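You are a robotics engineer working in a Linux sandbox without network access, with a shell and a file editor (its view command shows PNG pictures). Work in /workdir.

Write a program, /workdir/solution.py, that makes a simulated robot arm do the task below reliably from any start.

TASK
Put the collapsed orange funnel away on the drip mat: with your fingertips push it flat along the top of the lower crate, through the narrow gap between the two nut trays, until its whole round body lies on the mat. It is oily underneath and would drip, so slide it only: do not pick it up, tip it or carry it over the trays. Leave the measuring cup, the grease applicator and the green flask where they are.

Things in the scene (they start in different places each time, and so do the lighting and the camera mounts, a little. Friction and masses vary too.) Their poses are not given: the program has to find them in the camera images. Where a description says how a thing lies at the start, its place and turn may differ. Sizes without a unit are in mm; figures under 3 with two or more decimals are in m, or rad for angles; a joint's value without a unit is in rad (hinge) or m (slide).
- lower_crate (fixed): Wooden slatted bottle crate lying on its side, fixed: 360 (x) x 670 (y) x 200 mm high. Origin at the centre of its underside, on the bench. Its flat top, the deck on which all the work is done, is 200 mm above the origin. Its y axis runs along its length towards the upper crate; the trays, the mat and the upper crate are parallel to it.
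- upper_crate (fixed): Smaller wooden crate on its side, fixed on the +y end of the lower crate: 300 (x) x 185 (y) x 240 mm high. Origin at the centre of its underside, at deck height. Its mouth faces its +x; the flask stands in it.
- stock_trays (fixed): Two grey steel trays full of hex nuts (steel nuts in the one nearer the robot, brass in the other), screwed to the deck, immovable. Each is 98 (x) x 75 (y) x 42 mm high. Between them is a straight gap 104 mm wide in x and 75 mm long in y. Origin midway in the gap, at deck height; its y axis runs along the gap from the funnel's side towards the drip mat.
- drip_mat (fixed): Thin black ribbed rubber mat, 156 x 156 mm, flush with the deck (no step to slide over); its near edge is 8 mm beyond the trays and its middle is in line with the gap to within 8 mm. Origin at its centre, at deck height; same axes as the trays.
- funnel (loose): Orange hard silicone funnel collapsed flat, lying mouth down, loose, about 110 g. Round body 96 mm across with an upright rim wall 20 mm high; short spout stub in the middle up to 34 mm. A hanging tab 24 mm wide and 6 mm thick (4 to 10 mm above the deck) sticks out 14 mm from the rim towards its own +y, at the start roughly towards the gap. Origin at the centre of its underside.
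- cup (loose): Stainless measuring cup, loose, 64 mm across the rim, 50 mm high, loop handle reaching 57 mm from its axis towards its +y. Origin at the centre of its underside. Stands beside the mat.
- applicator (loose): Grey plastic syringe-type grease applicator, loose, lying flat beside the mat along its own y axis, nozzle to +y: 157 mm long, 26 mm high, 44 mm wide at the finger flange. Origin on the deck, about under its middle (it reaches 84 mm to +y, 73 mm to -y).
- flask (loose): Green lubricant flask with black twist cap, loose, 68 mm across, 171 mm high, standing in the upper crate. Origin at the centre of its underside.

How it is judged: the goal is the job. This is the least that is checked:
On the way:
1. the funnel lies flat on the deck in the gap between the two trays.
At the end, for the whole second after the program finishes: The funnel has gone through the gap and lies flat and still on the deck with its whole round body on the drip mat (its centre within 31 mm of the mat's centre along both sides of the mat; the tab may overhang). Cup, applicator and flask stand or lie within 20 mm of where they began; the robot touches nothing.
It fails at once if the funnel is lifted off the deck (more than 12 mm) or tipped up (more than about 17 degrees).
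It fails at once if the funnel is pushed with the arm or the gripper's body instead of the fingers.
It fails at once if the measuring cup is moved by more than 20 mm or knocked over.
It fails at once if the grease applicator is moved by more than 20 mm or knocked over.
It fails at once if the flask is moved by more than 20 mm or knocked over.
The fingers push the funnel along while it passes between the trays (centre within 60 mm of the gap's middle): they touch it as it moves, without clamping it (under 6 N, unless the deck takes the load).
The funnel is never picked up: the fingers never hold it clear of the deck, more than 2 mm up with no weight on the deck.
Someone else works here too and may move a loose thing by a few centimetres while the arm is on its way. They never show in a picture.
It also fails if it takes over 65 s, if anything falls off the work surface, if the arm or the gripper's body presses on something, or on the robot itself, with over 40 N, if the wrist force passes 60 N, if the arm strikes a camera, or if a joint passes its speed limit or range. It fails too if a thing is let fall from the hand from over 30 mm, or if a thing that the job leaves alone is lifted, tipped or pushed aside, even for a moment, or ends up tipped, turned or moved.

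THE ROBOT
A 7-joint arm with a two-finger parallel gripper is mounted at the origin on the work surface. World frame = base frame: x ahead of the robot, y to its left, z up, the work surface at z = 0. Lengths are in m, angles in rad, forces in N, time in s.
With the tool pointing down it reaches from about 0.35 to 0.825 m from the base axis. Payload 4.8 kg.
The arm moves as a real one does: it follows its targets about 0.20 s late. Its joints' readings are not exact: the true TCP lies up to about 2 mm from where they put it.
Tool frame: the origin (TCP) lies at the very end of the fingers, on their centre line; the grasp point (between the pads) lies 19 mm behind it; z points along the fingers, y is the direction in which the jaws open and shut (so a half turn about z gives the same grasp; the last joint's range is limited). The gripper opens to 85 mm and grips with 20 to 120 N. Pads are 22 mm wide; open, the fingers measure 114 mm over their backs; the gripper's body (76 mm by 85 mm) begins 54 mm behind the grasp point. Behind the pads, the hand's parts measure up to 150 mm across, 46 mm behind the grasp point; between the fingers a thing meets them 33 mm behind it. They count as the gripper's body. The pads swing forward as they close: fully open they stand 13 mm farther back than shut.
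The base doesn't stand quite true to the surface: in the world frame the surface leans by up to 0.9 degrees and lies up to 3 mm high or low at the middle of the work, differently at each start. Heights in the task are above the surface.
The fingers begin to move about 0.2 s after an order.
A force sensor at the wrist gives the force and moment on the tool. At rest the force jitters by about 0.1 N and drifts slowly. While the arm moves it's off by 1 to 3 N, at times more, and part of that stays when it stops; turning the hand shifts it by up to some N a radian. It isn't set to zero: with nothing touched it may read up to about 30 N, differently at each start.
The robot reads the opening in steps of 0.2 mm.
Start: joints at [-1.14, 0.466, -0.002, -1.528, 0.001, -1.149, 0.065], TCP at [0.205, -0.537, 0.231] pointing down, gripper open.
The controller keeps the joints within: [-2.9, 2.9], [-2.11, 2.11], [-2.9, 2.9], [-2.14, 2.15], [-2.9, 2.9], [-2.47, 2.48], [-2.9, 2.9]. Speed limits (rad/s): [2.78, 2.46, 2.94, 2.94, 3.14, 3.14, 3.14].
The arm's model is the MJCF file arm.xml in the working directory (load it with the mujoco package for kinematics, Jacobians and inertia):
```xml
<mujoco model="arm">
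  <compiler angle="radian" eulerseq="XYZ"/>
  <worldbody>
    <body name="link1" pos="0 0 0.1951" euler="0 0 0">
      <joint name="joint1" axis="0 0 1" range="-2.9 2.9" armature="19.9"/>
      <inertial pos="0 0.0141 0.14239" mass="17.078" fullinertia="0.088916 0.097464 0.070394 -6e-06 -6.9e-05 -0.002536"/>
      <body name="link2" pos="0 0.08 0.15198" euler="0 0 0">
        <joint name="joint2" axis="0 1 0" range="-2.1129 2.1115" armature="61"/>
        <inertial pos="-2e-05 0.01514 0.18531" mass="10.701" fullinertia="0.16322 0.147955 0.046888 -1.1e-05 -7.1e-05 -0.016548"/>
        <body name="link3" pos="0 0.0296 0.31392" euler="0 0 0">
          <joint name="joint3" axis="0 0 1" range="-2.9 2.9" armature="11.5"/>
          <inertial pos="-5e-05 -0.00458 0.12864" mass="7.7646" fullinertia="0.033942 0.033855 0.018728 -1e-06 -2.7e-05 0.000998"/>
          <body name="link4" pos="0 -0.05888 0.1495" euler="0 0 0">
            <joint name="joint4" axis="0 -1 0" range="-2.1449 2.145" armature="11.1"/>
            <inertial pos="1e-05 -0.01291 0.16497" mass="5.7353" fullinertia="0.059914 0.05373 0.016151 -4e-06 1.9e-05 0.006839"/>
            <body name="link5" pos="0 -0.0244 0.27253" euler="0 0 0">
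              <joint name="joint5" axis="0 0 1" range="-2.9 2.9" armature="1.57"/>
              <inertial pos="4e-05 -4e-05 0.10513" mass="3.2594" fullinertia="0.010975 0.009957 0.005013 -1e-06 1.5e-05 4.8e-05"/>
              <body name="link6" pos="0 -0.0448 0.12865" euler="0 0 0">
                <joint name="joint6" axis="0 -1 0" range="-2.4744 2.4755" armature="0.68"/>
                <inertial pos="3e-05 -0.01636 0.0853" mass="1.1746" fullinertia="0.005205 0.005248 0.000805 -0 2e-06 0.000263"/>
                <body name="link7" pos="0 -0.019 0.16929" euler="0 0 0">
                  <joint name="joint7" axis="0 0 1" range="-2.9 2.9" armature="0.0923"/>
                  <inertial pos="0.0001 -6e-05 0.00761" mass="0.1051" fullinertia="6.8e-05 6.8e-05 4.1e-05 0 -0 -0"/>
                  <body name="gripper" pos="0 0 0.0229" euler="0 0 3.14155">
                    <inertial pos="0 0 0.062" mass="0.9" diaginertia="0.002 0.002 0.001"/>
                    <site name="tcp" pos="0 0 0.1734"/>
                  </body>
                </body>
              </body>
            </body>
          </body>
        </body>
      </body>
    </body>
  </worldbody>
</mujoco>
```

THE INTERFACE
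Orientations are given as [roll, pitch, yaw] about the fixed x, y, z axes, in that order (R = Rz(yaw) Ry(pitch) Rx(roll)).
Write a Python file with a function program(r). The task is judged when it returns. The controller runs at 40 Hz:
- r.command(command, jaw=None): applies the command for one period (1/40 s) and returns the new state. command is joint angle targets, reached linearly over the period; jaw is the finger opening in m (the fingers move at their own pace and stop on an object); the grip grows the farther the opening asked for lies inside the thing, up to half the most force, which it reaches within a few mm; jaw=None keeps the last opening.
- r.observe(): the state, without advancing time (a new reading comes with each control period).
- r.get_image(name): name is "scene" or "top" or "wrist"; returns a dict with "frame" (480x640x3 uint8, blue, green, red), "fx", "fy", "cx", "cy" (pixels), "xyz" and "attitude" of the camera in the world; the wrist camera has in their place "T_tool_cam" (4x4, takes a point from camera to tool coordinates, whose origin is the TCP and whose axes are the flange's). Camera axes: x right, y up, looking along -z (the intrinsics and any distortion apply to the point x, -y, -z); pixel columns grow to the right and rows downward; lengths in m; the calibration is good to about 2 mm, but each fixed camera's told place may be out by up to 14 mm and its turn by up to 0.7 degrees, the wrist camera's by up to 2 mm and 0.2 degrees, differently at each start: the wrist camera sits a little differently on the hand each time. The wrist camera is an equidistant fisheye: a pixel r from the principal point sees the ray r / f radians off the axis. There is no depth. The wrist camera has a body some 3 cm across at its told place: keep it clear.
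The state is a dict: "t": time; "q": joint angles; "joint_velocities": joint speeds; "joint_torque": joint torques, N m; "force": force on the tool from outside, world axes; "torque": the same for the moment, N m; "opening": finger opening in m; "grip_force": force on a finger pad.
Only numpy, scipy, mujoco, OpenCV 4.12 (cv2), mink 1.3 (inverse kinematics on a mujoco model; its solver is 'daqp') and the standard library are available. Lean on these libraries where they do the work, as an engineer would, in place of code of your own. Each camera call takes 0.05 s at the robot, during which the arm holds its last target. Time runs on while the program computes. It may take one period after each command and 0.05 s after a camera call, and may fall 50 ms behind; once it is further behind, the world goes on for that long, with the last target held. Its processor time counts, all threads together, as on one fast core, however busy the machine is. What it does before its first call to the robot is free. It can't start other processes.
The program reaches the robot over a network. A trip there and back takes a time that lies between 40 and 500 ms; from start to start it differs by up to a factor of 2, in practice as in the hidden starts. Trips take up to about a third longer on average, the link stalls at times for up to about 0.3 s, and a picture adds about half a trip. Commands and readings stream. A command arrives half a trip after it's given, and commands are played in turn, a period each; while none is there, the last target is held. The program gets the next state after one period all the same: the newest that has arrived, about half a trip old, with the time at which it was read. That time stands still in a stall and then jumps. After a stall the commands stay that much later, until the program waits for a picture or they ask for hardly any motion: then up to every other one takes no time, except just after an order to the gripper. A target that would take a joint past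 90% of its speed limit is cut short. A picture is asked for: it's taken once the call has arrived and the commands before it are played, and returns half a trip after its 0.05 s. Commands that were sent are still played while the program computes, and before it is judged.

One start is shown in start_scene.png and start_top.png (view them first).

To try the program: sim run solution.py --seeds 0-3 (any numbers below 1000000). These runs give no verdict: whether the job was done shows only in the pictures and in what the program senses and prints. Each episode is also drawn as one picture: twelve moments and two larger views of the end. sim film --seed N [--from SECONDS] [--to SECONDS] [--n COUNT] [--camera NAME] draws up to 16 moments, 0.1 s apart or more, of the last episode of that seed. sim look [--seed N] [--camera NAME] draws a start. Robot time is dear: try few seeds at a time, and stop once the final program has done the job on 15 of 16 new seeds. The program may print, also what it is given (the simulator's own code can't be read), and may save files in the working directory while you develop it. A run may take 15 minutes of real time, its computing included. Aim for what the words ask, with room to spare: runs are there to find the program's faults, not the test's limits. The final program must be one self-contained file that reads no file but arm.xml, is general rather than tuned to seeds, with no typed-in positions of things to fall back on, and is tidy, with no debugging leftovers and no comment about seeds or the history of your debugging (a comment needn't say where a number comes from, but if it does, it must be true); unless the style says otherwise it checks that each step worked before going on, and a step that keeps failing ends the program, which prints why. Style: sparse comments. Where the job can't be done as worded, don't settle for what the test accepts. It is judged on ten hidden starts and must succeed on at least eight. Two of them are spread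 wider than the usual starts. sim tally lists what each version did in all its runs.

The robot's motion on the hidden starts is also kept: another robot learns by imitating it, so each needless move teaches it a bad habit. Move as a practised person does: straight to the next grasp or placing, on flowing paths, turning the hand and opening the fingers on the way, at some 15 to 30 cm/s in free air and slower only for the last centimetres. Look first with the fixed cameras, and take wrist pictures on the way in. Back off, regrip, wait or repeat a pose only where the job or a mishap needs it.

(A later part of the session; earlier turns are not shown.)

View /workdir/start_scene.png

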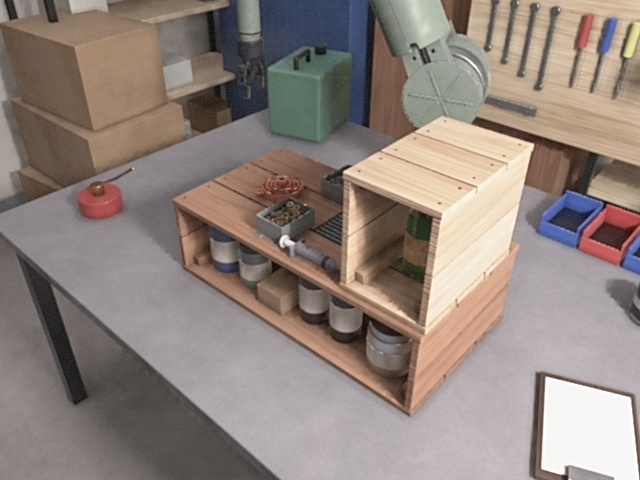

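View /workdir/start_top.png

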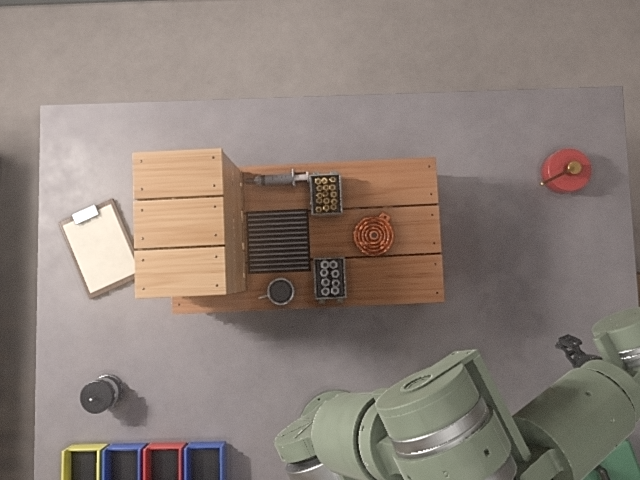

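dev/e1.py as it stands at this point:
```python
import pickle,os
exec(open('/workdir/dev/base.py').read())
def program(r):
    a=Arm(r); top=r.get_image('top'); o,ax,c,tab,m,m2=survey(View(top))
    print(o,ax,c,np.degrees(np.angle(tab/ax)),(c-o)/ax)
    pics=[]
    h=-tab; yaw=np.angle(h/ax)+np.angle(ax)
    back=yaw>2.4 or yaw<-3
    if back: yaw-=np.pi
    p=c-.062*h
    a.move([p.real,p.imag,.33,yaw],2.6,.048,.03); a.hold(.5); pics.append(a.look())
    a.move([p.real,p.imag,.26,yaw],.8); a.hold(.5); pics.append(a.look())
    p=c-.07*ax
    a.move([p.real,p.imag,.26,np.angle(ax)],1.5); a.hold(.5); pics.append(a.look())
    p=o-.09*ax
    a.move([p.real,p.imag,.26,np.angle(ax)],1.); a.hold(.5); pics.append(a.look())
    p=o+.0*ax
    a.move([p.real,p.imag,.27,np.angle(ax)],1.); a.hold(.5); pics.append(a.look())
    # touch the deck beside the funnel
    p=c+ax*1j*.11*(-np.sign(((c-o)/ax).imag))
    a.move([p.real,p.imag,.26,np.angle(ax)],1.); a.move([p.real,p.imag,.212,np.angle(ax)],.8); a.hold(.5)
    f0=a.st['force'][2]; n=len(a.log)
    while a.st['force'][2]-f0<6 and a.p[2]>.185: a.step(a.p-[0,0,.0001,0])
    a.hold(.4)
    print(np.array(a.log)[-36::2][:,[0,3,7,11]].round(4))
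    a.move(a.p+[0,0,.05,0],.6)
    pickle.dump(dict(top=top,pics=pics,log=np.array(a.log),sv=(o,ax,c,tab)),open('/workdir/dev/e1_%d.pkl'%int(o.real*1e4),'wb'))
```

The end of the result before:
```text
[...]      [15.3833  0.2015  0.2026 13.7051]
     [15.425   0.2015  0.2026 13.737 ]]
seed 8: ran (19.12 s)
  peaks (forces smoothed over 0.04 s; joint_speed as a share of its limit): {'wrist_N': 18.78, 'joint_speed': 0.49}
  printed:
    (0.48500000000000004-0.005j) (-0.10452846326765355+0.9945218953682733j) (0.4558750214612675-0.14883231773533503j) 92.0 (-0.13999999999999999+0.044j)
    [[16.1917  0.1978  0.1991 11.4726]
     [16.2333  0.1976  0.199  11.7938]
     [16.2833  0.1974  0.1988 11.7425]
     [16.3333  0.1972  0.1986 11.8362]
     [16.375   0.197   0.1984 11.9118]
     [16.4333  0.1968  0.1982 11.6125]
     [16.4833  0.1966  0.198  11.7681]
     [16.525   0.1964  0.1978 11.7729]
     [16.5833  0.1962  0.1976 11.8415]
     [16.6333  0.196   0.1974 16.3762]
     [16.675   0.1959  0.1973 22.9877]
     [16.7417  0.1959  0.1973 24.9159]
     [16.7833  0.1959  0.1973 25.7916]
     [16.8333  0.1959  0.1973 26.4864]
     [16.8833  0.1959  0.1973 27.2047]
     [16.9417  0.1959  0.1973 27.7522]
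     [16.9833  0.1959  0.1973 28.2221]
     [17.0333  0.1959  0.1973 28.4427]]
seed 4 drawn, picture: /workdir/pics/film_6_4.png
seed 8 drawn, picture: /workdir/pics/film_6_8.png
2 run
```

```bash
cd /workdir; python -c "
import cv2,numpy as np,pickle,glob
rows=[]
for f in sorted(glob.glob('dev/e1_*.pkl')):
    d=pickle.load(open(f,'rb')); p=[x[0]['frame'] for x in d['pics']]+[d['top']['frame']]
    rows+= [np.hstack(p[:3]),np.hstack(p[3:])]
    L=d['log']; print(L[60:130:4][:,[0,1,2,3,5,6,7,9,10,11,12]].round(4))
cv2.imwrite('dev/a.png',np.vstack(rows))
"
```

View /workdir/dev/a.png

```text
[[ 1.65    0.3241 -0.2983  0.3207  0.2951 -0.3593  0.3082  0.8013 -0.039
  11.5318  0.048 ]
 [ 1.7583  0.3345 -0.2775  0.3237  0.3068 -0.3357  0.3145  1.3724  0.6295
  11.0093  0.048 ]
 [ 1.8583  0.3445 -0.2574  0.3259  0.3175 -0.3141  0.3192  1.0191  1.0648
  11.3261  0.048 ]
 [ 1.95    0.354  -0.2385  0.3274  0.3271 -0.2946  0.3227  1.9777  0.5359
  11.9644  0.048 ]
 [ 2.0583  0.3628 -0.2209  0.3284  0.3381 -0.2723  0.3258  1.6442  0.8771
  11.498   0.048 ]
 [ 2.1667  0.3708 -0.2049  0.3291  0.3485 -0.2509  0.328   2.4807  0.2002
  11.7154  0.048 ]
 [ 2.2     0.3778 -0.1908  0.3294  0.3515 -0.2447  0.3285  2.2125  0.5966
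  12.0058  0.048 ]
 [ 2.2     0.3838 -0.1789  0.3297  0.3515 -0.2447  0.3285  2.2125  0.5966
  12.0058  0.048 ]
 [ 2.4583  0.3886 -0.1693  0.3298  0.3698 -0.2068  0.3306  2.5951  1.7706
  11.341   0.048 ]
 [ 2.5667  0.392  -0.1624  0.3299  0.3719 -0.2023  0.3306  1.8091  0.4655
  11.2929  0.048 ]
 [ 2.6583  0.394  -0.1584  0.33    0.3743 -0.1974  0.3306  2.0009  0.3113
  11.3818  0.048 ]
 [ 2.7667  0.3945 -0.1575  0.33    0.3793 -0.1871  0.3306  1.7802  0.5757
  11.6496  0.048 ]
 [ 2.8667  0.3945 -0.1575  0.33    0.3841 -0.1765  0.3305  2.4061  0.7825
  11.4197  0.048 ]
 [ 2.9583  0.3945 -0.1575  0.33    0.3876 -0.1682  0.3301  2.6481  1.196
  11.1897  0.048 ]
 [ 3.0667  0.3945 -0.1575  0.33    0.3903 -0.1615  0.329   1.9196  0.7626
  11.7086  0.048 ]
 [ 3.1583  0.3945 -0.1575  0.33    0.3913 -0.1586  0.3282  2.5675  1.6264
  11.6021  0.048 ]
 [ 3.4083  0.3945 -0.1575  0.3298  0.3927 -0.1579  0.3286  2.3766  0.8419
  11.884   0.048 ]
 [ 3.5083  0.3945 -0.1575  0.3254  0.3936 -0.1581  0.3294  2.3545  1.0537
  11.7729  0.048 ]]
[[  1.6333   0.4433  -0.3955   0.3207   0.3843  -0.4302   0.3112 -16.3154
   -1.8827  -4.7163   0.048 ]
 [  1.7333   0.4642  -0.3831   0.3237   0.405   -0.4181   0.3182 -15.4889
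   -2.1525  -5.4678   0.048 ]
 [  1.825    0.4842  -0.3712   0.3259   0.4245  -0.4065   0.3229 -15.0165
   -1.7682  -5.1697   0.048 ]
 [  1.9333   0.5031  -0.36     0.3274   0.4473  -0.3928   0.3266 -14.7997
   -2.6462  -4.7896   0.048 ]
 [  2.025    0.5207  -0.3496   0.3284   0.4661  -0.3815   0.329  -15.7331
   -1.611   -4.565    0.048 ]
 [  2.1333   0.5367  -0.3401   0.3291   0.4874  -0.3686   0.3312 -15.7316
   -1.2858  -4.3918   0.048 ]
 [  2.2333   0.5508  -0.3318   0.3294   0.5059  -0.3575   0.3327 -15.0704
   -1.362   -5.1022   0.048 ]
 [  2.325    0.5627  -0.3247   0.3297   0.5217  -0.348    0.3336 -15.4306
   -1.4134  -4.6206   0.048 ]
 [  2.4333   0.5723  -0.319    0.3298   0.5386  -0.3378   0.3342 -14.9661
   -1.9097  -4.9355   0.048 ]
 [  2.5333   0.5792  -0.3149   0.3299   0.5522  -0.3299   0.334  -15.6897
   -1.5177  -4.6637   0.048 ]
 [  2.625    0.5832  -0.3126   0.33     0.5628  -0.3242   0.3326 -15.0692
   -1.7854  -4.5657   0.048 ]
 [  2.7333   0.5841  -0.312    0.33     0.5724  -0.3188   0.3303 -14.6192
   -1.4923  -4.6874   0.048 ]
 [  2.825    0.5841  -0.312    0.33     0.5781  -0.3156   0.329  -14.6401
   -1.5461  -4.6307   0.048 ]
 [  2.9333   0.5841  -0.312    0.33     0.5818  -0.3134   0.3289 -15.0267
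   -1.376   -4.904    0.048 ]
 [  3.025    0.5841  -0.312    0.33     0.5829  -0.3127   0.3297 -15.2102
   -2.0682  -4.5633   0.048 ]
 [  3.1333   0.5841  -0.312    0.33     0.5834  -0.3124   0.3302 -15.3282
   -1.6334  -4.6375   0.048 ]
 [  3.3583   0.5841  -0.312    0.3298   0.5838  -0.3123   0.3307 -14.8207
   -1.7028  -4.6721   0.048 ]
 [  3.4583   0.5841  -0.312    0.3254   0.5838  -0.3124   0.3308 -14.4676
   -1.8313  -4.7999   0.048 ]]
```

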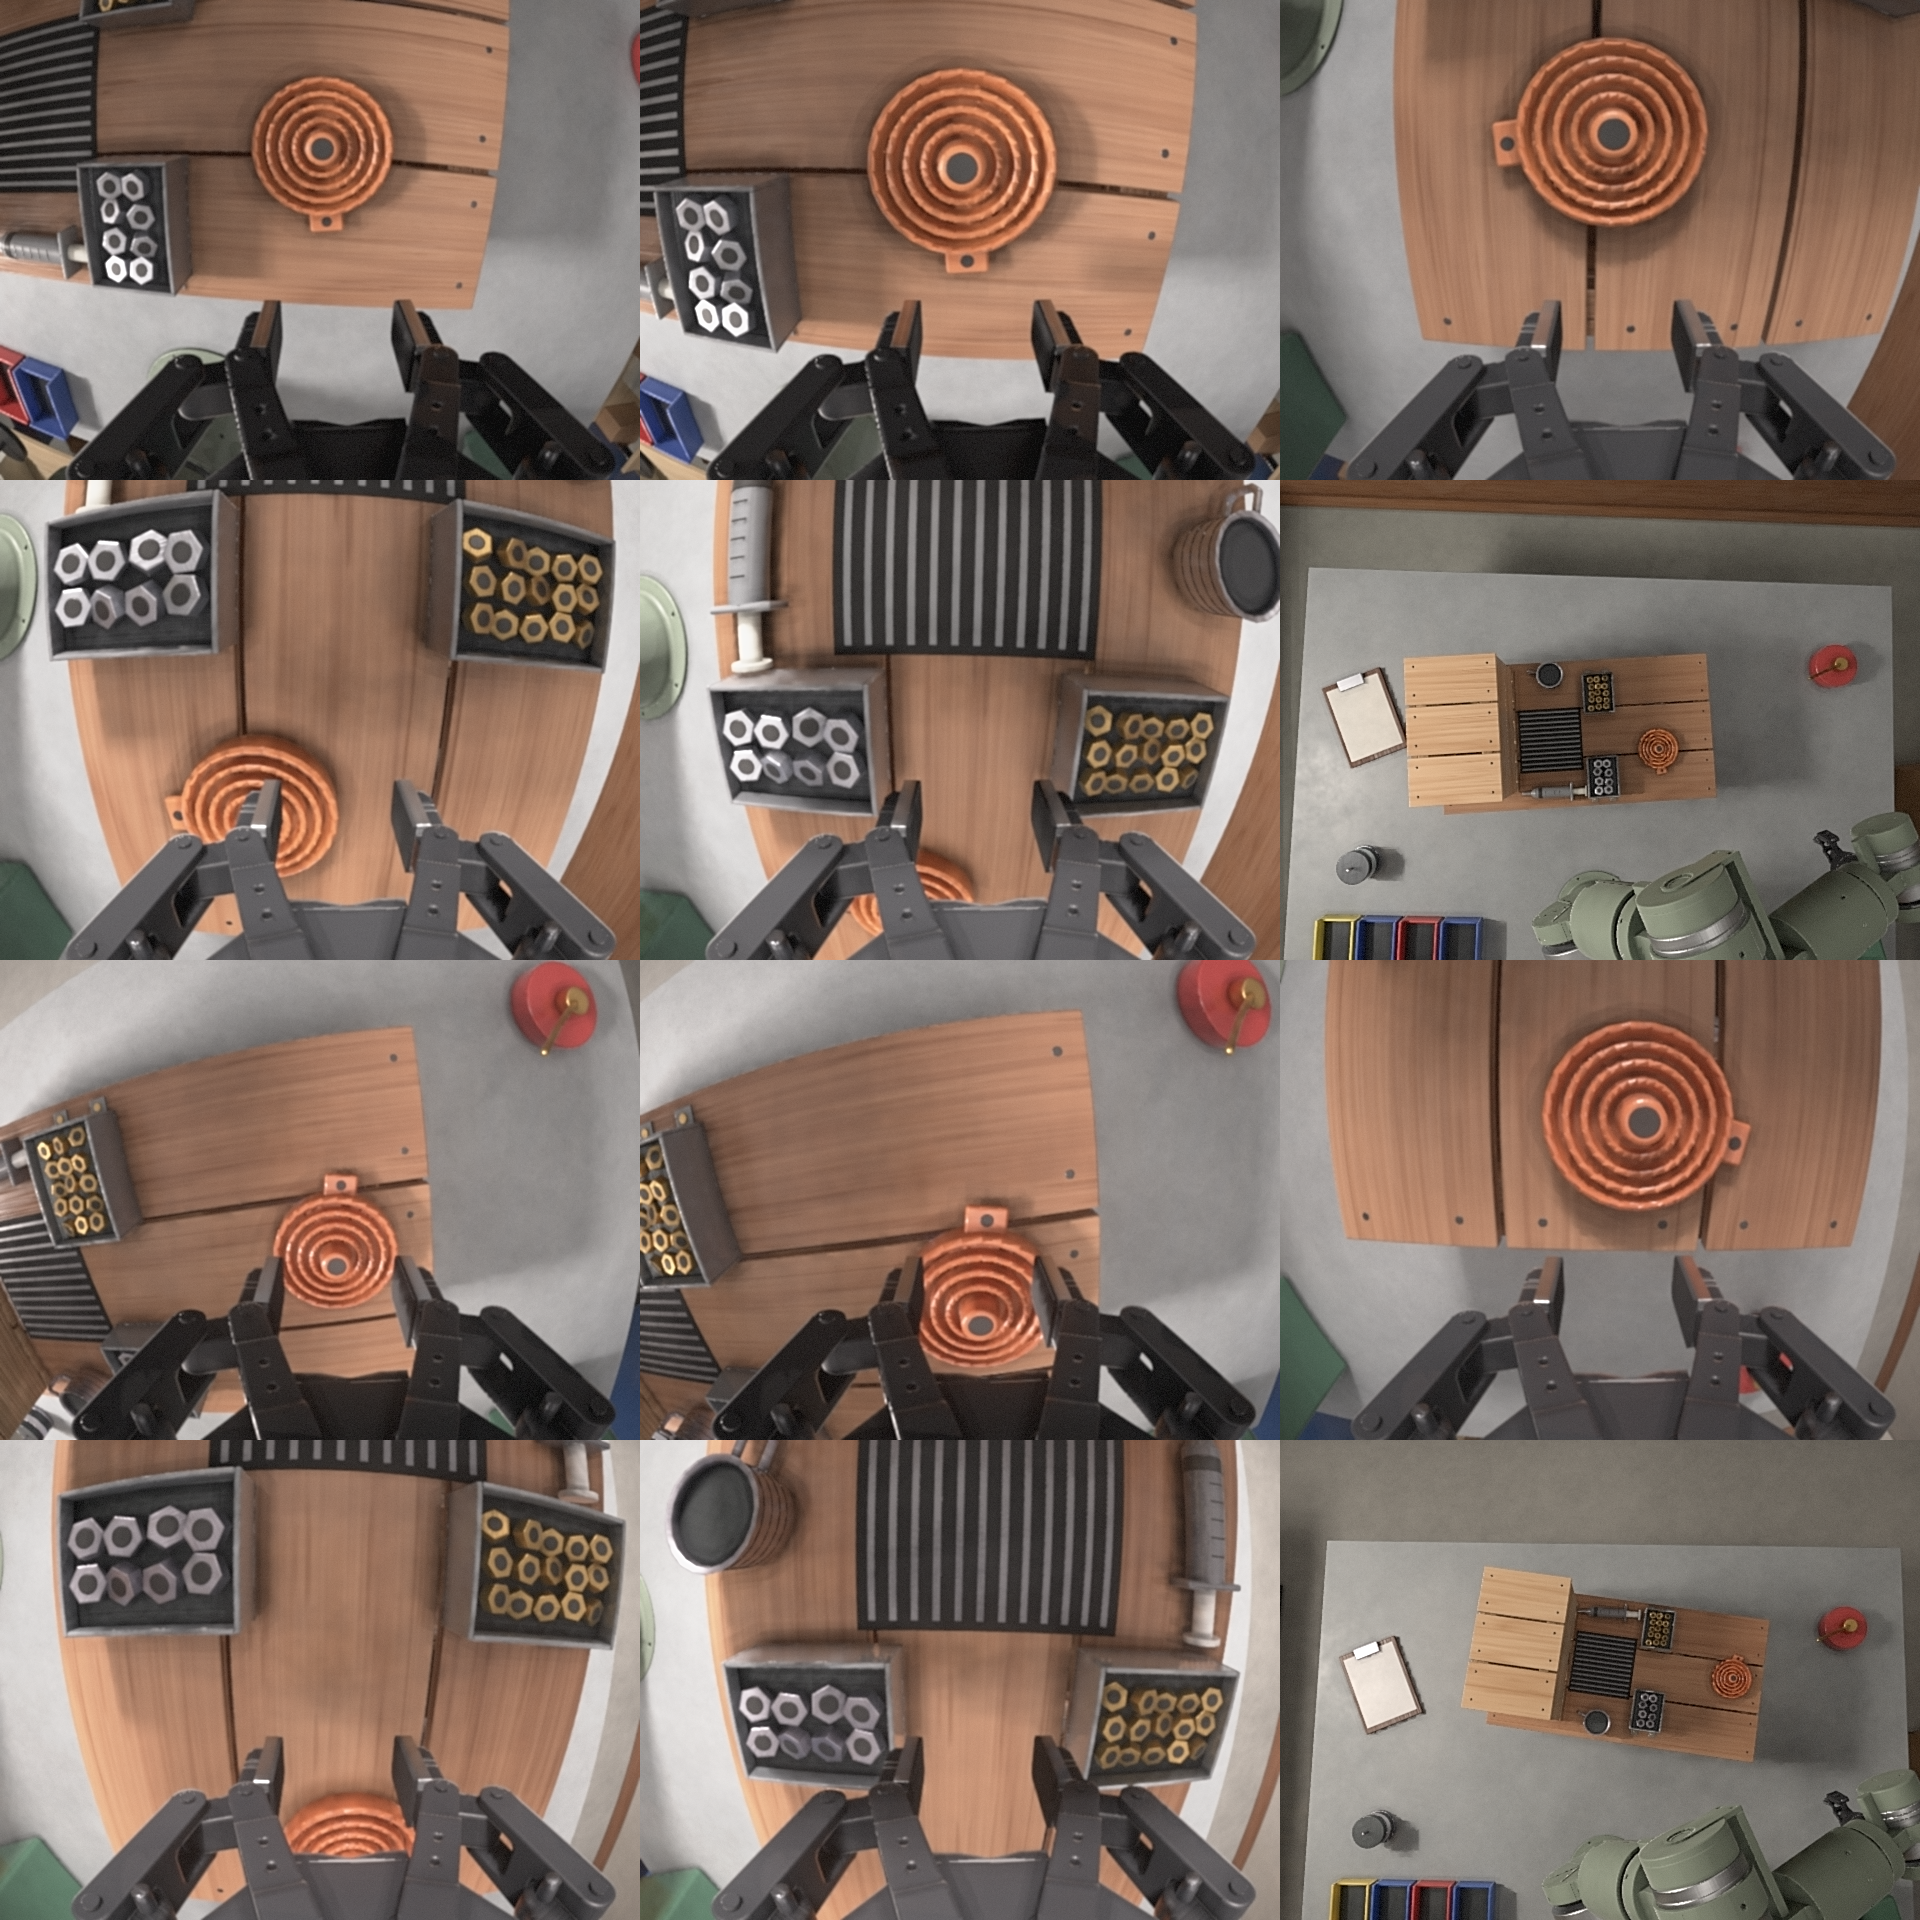

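```bash
cd /workdir; python -c "
import cv2,numpy as np,pickle,glob
fs=sorted(glob.glob('dev/e1_*.pkl')); rows=[]
for f,k,(y,x) in ((0,3,(0,30)),(1,3,(10,380)),(1,1,(120,0)),(0,1,(50,200))):
    d=pickle.load(open(fs[f],'rb')); a=d['pics'][k][0]['frame'][y:y+230,x:x+250]
    a=cv2.resize(a,None,fx=2,fy=2,interpolation=cv2.INTER_CUBIC); r=np.clip((a[...,2].astype(int)-a[...,1])*2.5,0,255).astype(np.uint8)
    rows.append(np.vstack([a,cv2.cvtColor(r,8)]))
cv2.imwrite('dev/a.png',np.hstack(rows))
"; python -c "import matplotlib; print(matplotlib.__version__)"
```

View /workdir/dev/a.png

```bash
cd /workdir; python -c "
import numpy as np,pickle,glob
np.set_printoptions(suppress=True,linewidth=200)
d=pickle.load(open(sorted(glob.glob('dev/e1_*.pkl'))[1],'rb')); L=d['log'].copy(); L[:,[1,2,3,5,6,7]]*=1000
print(L[120:330:4][:,[0,1,2,3,4,5,6,7,8,9,10,11]].round(2))
"
```

```text
Traceback (most recent call last):
  File "<string>", line 1, in <module>
    import matplotlib; print(matplotlib.__version__)
    ^^^^^^^^^^^^^^^^^
ModuleNotFoundError: No module named 'matplotlib'
```

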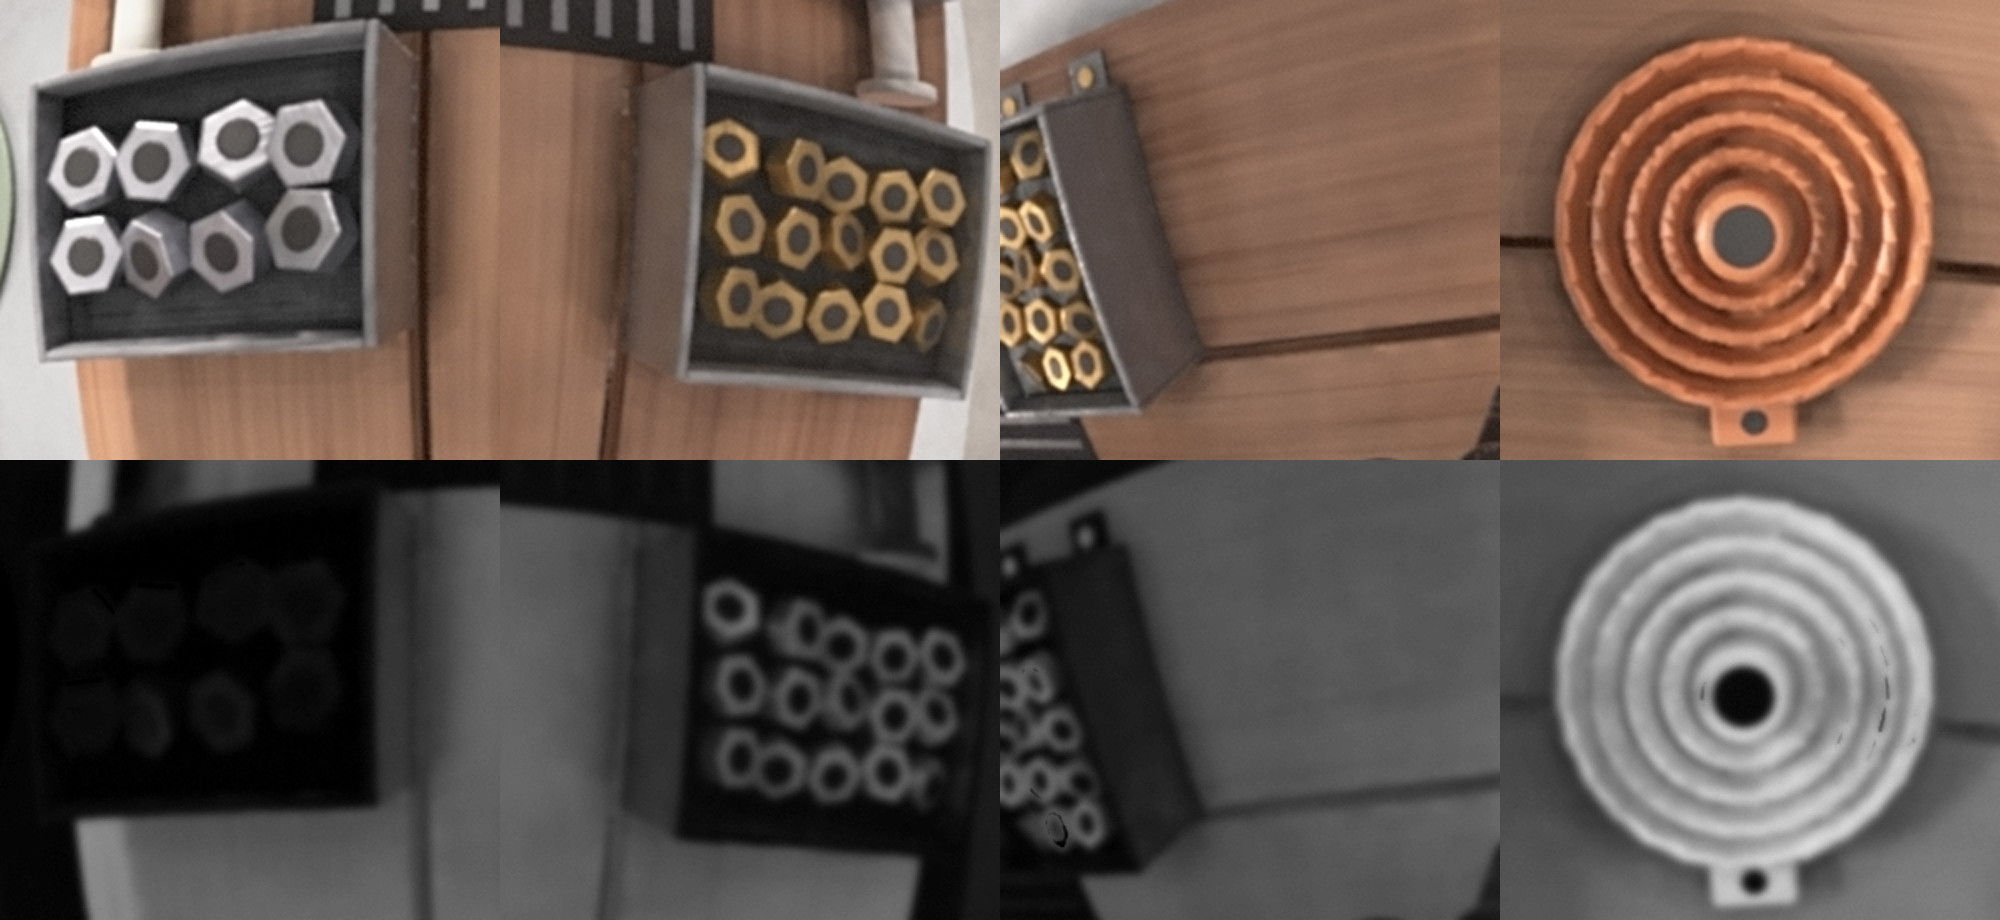

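```text
[[   3.13  584.11 -312.02  330.     -0.28  583.42 -312.4   330.25   -0.28  -15.33   -1.63   -4.64]
 [   3.36  584.11 -312.02  329.8    -0.28  583.83 -312.25  330.71   -0.28  -14.82   -1.7    -4.67]
 [   3.46  584.11 -312.02  325.41   -0.28  583.82 -312.43  330.83   -0.28  -14.47   -1.83   -4.8 ]
 [   3.56  584.11 -312.02  316.5    -0.28  583.88 -312.33  330.83   -0.28  -14.65   -1.83   -4.69]
 [   3.65  584.11 -312.02  304.73   -0.28  585.06 -312.82  330.18   -0.28  -15.08   -1.26   -4.84]
 [   3.76  584.11 -312.02  291.72   -0.28  587.05 -313.69  323.1    -0.28  -14.82   -1.3    -4.01]
 [   3.86  584.11 -312.02  279.13   -0.28  585.34 -312.88  310.26   -0.28  -15.11   -1.88   -4.8 ]
 [   3.96  584.11 -312.02  268.58   -0.28  584.06 -312.28  296.42   -0.28  -15.35   -2.     -5.4 ]
 [   3.97  584.11 -312.02  261.73   -0.28  584.01 -312.26  295.32   -0.28  -15.01   -2.29   -5.38]
 [   3.97  584.11 -312.02  260.     -0.28  584.01 -312.26  295.32   -0.28  -15.01   -2.29   -5.38]
 [   4.25  584.11 -312.02  260.     -0.28  583.11 -311.84  269.96   -0.28  -14.83   -1.86   -5.4 ]
 [   4.36  584.11 -312.02  260.     -0.28  584.43 -312.45  268.1    -0.28  -14.82   -1.84   -4.7 ]
 [   4.45  584.11 -312.02  260.     -0.28  584.56 -312.51  265.6    -0.28  -15.01   -1.84   -4.82]
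 [   4.55  584.11 -312.02  260.     -0.28  583.89 -312.2   262.63   -0.28  -14.93   -1.43   -5.17]
 [   4.78  584.06 -312.06  260.     -0.28  584.06 -312.28  260.13   -0.28  -14.97   -1.79   -4.6 ]
 [   4.88  582.79 -313.05  260.     -0.24  584.09 -312.29  260.04   -0.28  -14.97   -1.82   -4.66]
 [   4.98  580.05 -315.21  260.     -0.17  583.94 -312.22  259.76   -0.27  -15.04   -1.75   -4.66]
 [   5.08  576.05 -318.34  260.     -0.07  583.51 -311.71  258.84   -0.23  -14.65   -0.89   -4.86]
 [   5.18  571.04 -322.28  260.      0.06  582.41 -311.25  257.25   -0.17  -14.51   -1.28   -4.52]
 [   5.28  565.26 -326.82  260.      0.21  578.97 -313.06  254.97   -0.07  -14.41   -1.29   -4.79]
 [   5.38  558.94 -331.77  260.      0.38  574.33 -316.58  254.06    0.05  -14.94   -1.54   -5.13]
 [   5.48  552.33 -336.97  260.      0.55  568.97 -320.96  254.29    0.19  -13.86   -1.97   -5.52]
 [   5.58  545.65 -342.21  260.      0.72  563.07 -325.81  254.85    0.34  -13.47   -0.74   -4.53]
 [   5.68  539.16 -347.3   260.      0.89  556.76 -330.92  255.22    0.51  -13.41   -1.17   -4.58]
 [   5.78  533.08 -352.08  260.      1.05  550.93 -335.57  255.38    0.66  -14.03   -1.69   -4.11]
 [   5.88  527.65 -356.34  260.      1.19  544.2  -340.93  255.41    0.83  -14.48   -1.47   -5.04]
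 [   5.98  523.12 -359.89  260.      1.31  538.16 -345.71  255.38    0.99  -13.47   -1.26   -5.16]
 [   6.08  519.72 -362.56  260.      1.4   532.59 -350.11  255.42    1.13  -13.71   -0.56   -4.64]
 [   6.18  517.68 -364.16  260.      1.45  528.15 -353.62  255.49    1.24  -13.34   -0.14   -5.49]
 [   6.28  517.2  -364.54  260.      1.47  523.99 -356.91  255.56    1.35  -14.35   -0.64   -4.92]
 [   6.38  517.2  -364.54  260.      1.47  521.43 -358.9   255.6     1.41  -13.3    -0.67   -4.9 ]
 [   6.48  517.2  -364.54  260.      1.47  520.16 -359.88  255.6     1.45  -13.63   -0.19   -5.22]
 [   6.58  517.2  -364.54  260.      1.47  519.4  -360.8   255.97    1.46  -13.72   -0.     -4.97]
 [   6.68  517.2  -364.54  260.      1.47  518.66 -362.1   257.21    1.47  -13.5    -0.34   -5.01]
 [   6.9   517.23 -364.22  260.      1.47  517.78 -363.98  259.97    1.47  -13.05   -0.21   -4.92]
 [   7.    517.99 -357.02  260.      1.47  517.62 -364.22  260.19    1.47  -13.33   -0.57   -5.02]
 [   7.11  519.57 -341.95  260.      1.47  517.11 -363.89  259.65    1.47  -13.26   -0.57   -4.96]
 [   7.21  521.76 -321.1   260.      1.47  516.36 -359.58  258.53    1.46  -13.77   -1.58   -4.89]
 [   7.31  524.34 -296.57  260.      1.47  517.71 -346.36  257.94    1.46  -12.77   -1.16   -4.54]
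 [   7.41  527.08 -270.47  260.      1.47  520.68 -326.12  258.83    1.46  -13.47   -0.92   -5.49]
 [   7.51  529.77 -244.89  260.      1.47  524.   -302.54  260.62    1.47  -13.49   -0.54   -4.58]
 [   7.6   532.18 -221.94  260.      1.47  526.67 -280.48  261.99    1.47  -13.26   -0.07   -4.06]
 [   7.71  534.1  -203.71  260.      1.47  529.51 -254.35  262.61    1.47  -12.44   -0.36   -4.  ]
 [   7.81  535.3  -192.31  260.      1.47  531.69 -231.48  262.63    1.47  -12.86   -0.29   -5.23]
 [   7.91  535.59 -189.51  260.      1.47  533.44 -212.17  262.63    1.47  -13.41    1.12   -4.67]
 [   8.01  535.59 -189.51  260.      1.47  534.79 -199.03  262.52    1.47  -13.47    0.77   -4.72]
 [   8.11  535.59 -189.51  260.      1.47  535.58 -193.01  261.73    1.47  -13.77   -0.07   -5.25]
 [   8.21  535.59 -189.51  260.      1.47  535.77 -191.34  261.22    1.47  -13.19   -0.1    -4.99]
 [   8.31  535.59 -189.51  260.      1.47  535.69 -190.97  260.96    1.47  -13.35   -0.15   -4.79]
 [   8.52  535.61 -189.34  260.02    1.47  535.68 -190.16  260.7     1.47  -13.54   -0.21   -5.09]
 [   8.62  536.   -185.66  260.43    1.47  535.77 -189.78  260.66    1.47  -13.4    -0.41   -5.01]
 [   8.72  536.81 -177.95  261.29    1.47  535.88 -188.93  260.53    1.47  -13.55   -0.63   -4.87]
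 [   8.83  537.93 -167.29  262.48    1.47  536.04 -185.58  259.88    1.47  -13.7    -0.81   -4.97]]
```

```bash
cd /workdir; cat > dev/e2.py <<'E'
import pickle,os
exec(open('/workdir/dev/base.py').read())
def program(r):
    a=Arm(r); J=[]; st=a.step
    def step(p,jaw=None):
        st(p,jaw); J.append(np.r_[a.st['t'],a.c.q,a.st['q'],a.st['joint_velocities'],a.st['joint_torque']])
    a.step=step
    a.move([.55,-.25,.30,0],2.2,.048,.04); a.hold(1.)
    a.move([.55,-.25,.27,0],.8); a.hold(.7)
    a.move([.60,-.25,.27,.5],1.5); a.move([.50,-.2,.27,1.2],2.); a.hold(.7)
    c=a.p.copy()
    for T in (4,2.5):
      n=int(T/DT)
      for u in np.arange(1,n+1)/n:
        k=u*u*(3-2*u)*2*np.pi; a.step(c+[.04*np.sin(k),.04*(np.cos(k)-1),0,.4*np.sin(k)])
    a.hold(.7); a.move([.5,-.05,.27,1.2],2.5); a.hold(1)
    pickle.dump(dict(J=np.array(J),log=np.array(a.log)),open('/workdir/dev/e2_%d.pkl'%os.getpid(),'wb'))
E
sim run dev/e2.py --seeds 5,6
cat > dev/plot.py <<'E'
import numpy as np,cv2
def plot(series,W=1800,H=230):
    im=np.full((H,W,3),255,np.uint8); cols=[(200,0,0),(0,0,220),(0,150,0),(0,140,200),(150,0,150)]
    t0=min(s[0].min() for s in series);t1=max(s[0].max() for s in series);lo=min(s[1].min() for s in series);hi=max(s[1].max() for s in series)+1e-9
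    Y=lambda y:H-8-(y-lo)/(hi-lo)*(H-16)
    cv2.line(im,(0,int(Y(0))),(W,int(Y(0))),(180,180,180))
    for s in range(int(t0),int(t1)+1): x=int((s-t0)/(t1-t0)*W); cv2.line(im,(x,0),(x,H),(225,225,225)); cv2.putText(im,str(s),(x,H-2),0,.35,(0,0,0))
    for (t,y),c in zip(series,cols): cv2.polylines(im,[np.c_[(t-t0)/(t1-t0)*W,Y(y)].astype(np.int32)],False,c,1,cv2.LINE_AA)
    cv2.putText(im,'%.4g..%.4g'%(lo,hi),(5,14),0,.5,(0,0,0)); im[-1]=0; return im
E
cat > dev/t2.py <<'E'
import pickle,glob,sys; sys.path.insert(0,'dev')
from plot import *
rows=[]
for f in sorted(glob.glob('dev/e2_*.pkl')):
    J=pickle.load(open(f,'rb'))['J']; t=J[:,0]; n=np.arange(len(t))*.025
    print(np.percentile(t-n,[5,50,95]))
    off=np.percentile(t-n,90); tc=n+off
    for j in (0,1,3,5):
        best=None
        for lag in np.arange(.1,.45,.005):
            e=np.interp(t-lag,tc,J[:,1+j])-J[:,8+j]; v=J[:,15+j]; s=np.tanh(v/.01)
            k=(e@s)/(s@s); r=np.std(e-k*s)
            if best is None or r<best[0]: best=(r,lag,k,e)
        print(j,np.round(best[:3],4))
        rows.append(plot([(t,best[3]*1000),(t,np.clip(v*30,-8,8))]))
cv2.imwrite('dev/a.png',np.vstack(rows))
E
python dev/t2.py
```

View /workdir/dev/a.png

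```text
seed 5: ran (20.87 s)
  peaks (forces smoothed over 0.04 s; joint_speed as a share of its limit): {'wrist_N': 0.89, 'joint_speed': 0.4}
seed 6: ran (20.86 s)
  peaks (forces smoothed over 0.04 s; joint_speed as a share of its limit): {'wrist_N': 1.22, 'joint_speed': 0.4}
seed 5 drawn, picture: /workdir/pics/film_8_5.png
seed 6 drawn, picture: /workdir/pics/film_8_6.png
2 run
[-1.6700000e-02 -8.8817842e-16  0.0000000e+00]
0 [ 0.0089  0.445  -0.0055]
1 [ 0.0083  0.41   -0.003 ]
3 [0.0109 0.375  0.0009]
5 [ 0.0046  0.43   -0.0012]
[-0.0083  0.0083  0.0083]
0 [ 0.0119  0.385  -0.0029]
1 [ 0.0082  0.365  -0.0023]
3 [0.0105 0.35   0.0008]
5 [0.0045 0.3    0.0034]
```

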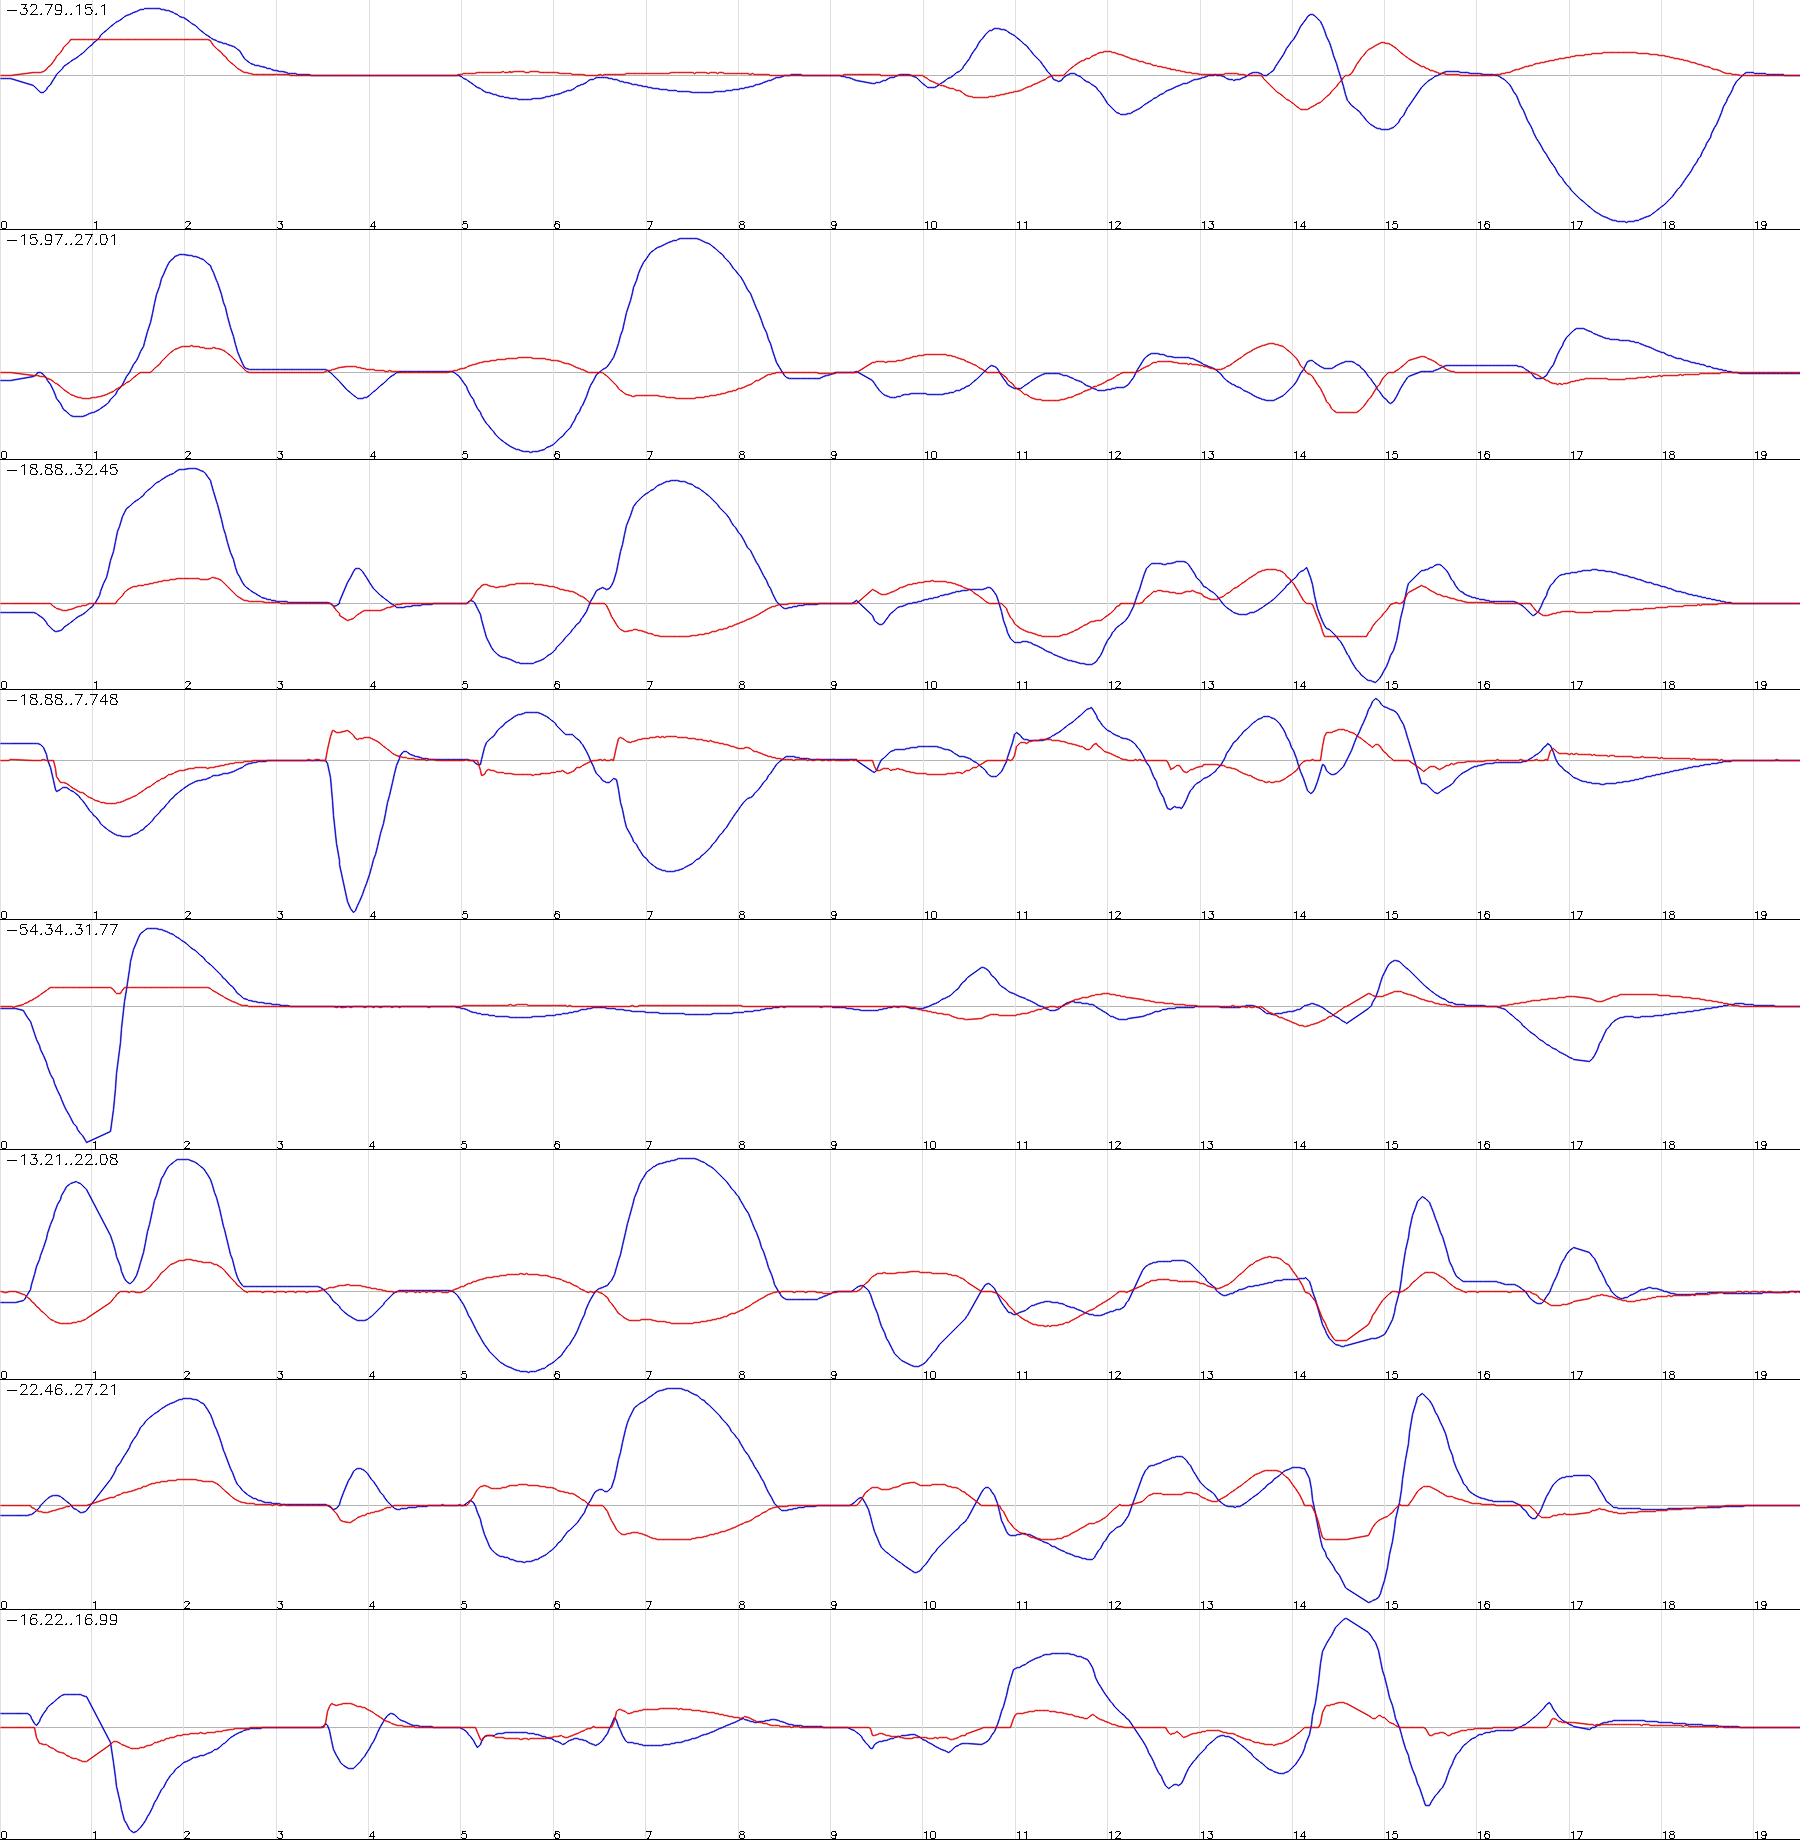

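```bash
cd /workdir; cat > dev/t2.py <<'E'
import pickle,glob,sys; sys.path.insert(0,'dev')
from plot import *
rows=[]
for f in sorted(glob.glob('dev/e2_*.pkl')):
    d=pickle.load(open(f,'rb')); J=d['J']; t=J[:,0]; n=np.arange(len(t))*.025
    w=(t>3.2)&(t<9.1); R=[]
    for j in (0,1,3,5,6):
        best=None
        for lag in np.arange(.1,.45,.005):
            e=(np.interp(t-lag,n,J[:,1+j])-J[:,8+j])[w]; v=J[w,15+j]; s=np.tanh(v/.01)
            k=(e@s)/(s@s); r=np.std(e-k*s)
            if best is None or r<best[0]: best=(r,lag,k,e)
        print(j,np.round(best[:3],4))
        e=(np.interp(t-.25,n,J[:,1+j])-J[:,8+j])[w]
        vc=np.gradient(np.interp(t-.25,n,J[:,1+j]))[w]/.025
        if j in(1,3,5): R.append(plot([(t[w],e*1000),(t[w],v*60),(t[w],vc*60),(t[w],(J[w,22+j]-J[w,22+j].mean())*.3)],W=900,H=330))
    L=d['log']; R.append(plot([(t,(L[:,7]-np.interp(t-.25,n,L[:,3]))*1000*(t>2.5))],W=900,H=330))
    rows.append(np.vstack(R))
cv2.imwrite('dev/a.png',np.hstack(rows))
E
python dev/t2.py
```

View /workdir/dev/a.png

```text
0 [1.00e-04 2.35e-01 3.00e-04]
1 [0.0011 0.245  0.001 ]
3 [0.0015 0.25   0.0048]
5 [0.0011 0.265  0.0032]
6 [0.0036 0.255  0.0005]
0 [1.0e-04 2.3e-01 3.0e-04]
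1 [0.0011 0.235  0.001 ]
3 [0.0015 0.245  0.0041]
5 [0.001  0.25   0.0033]
6 [0.0036 0.245  0.001 ]
```

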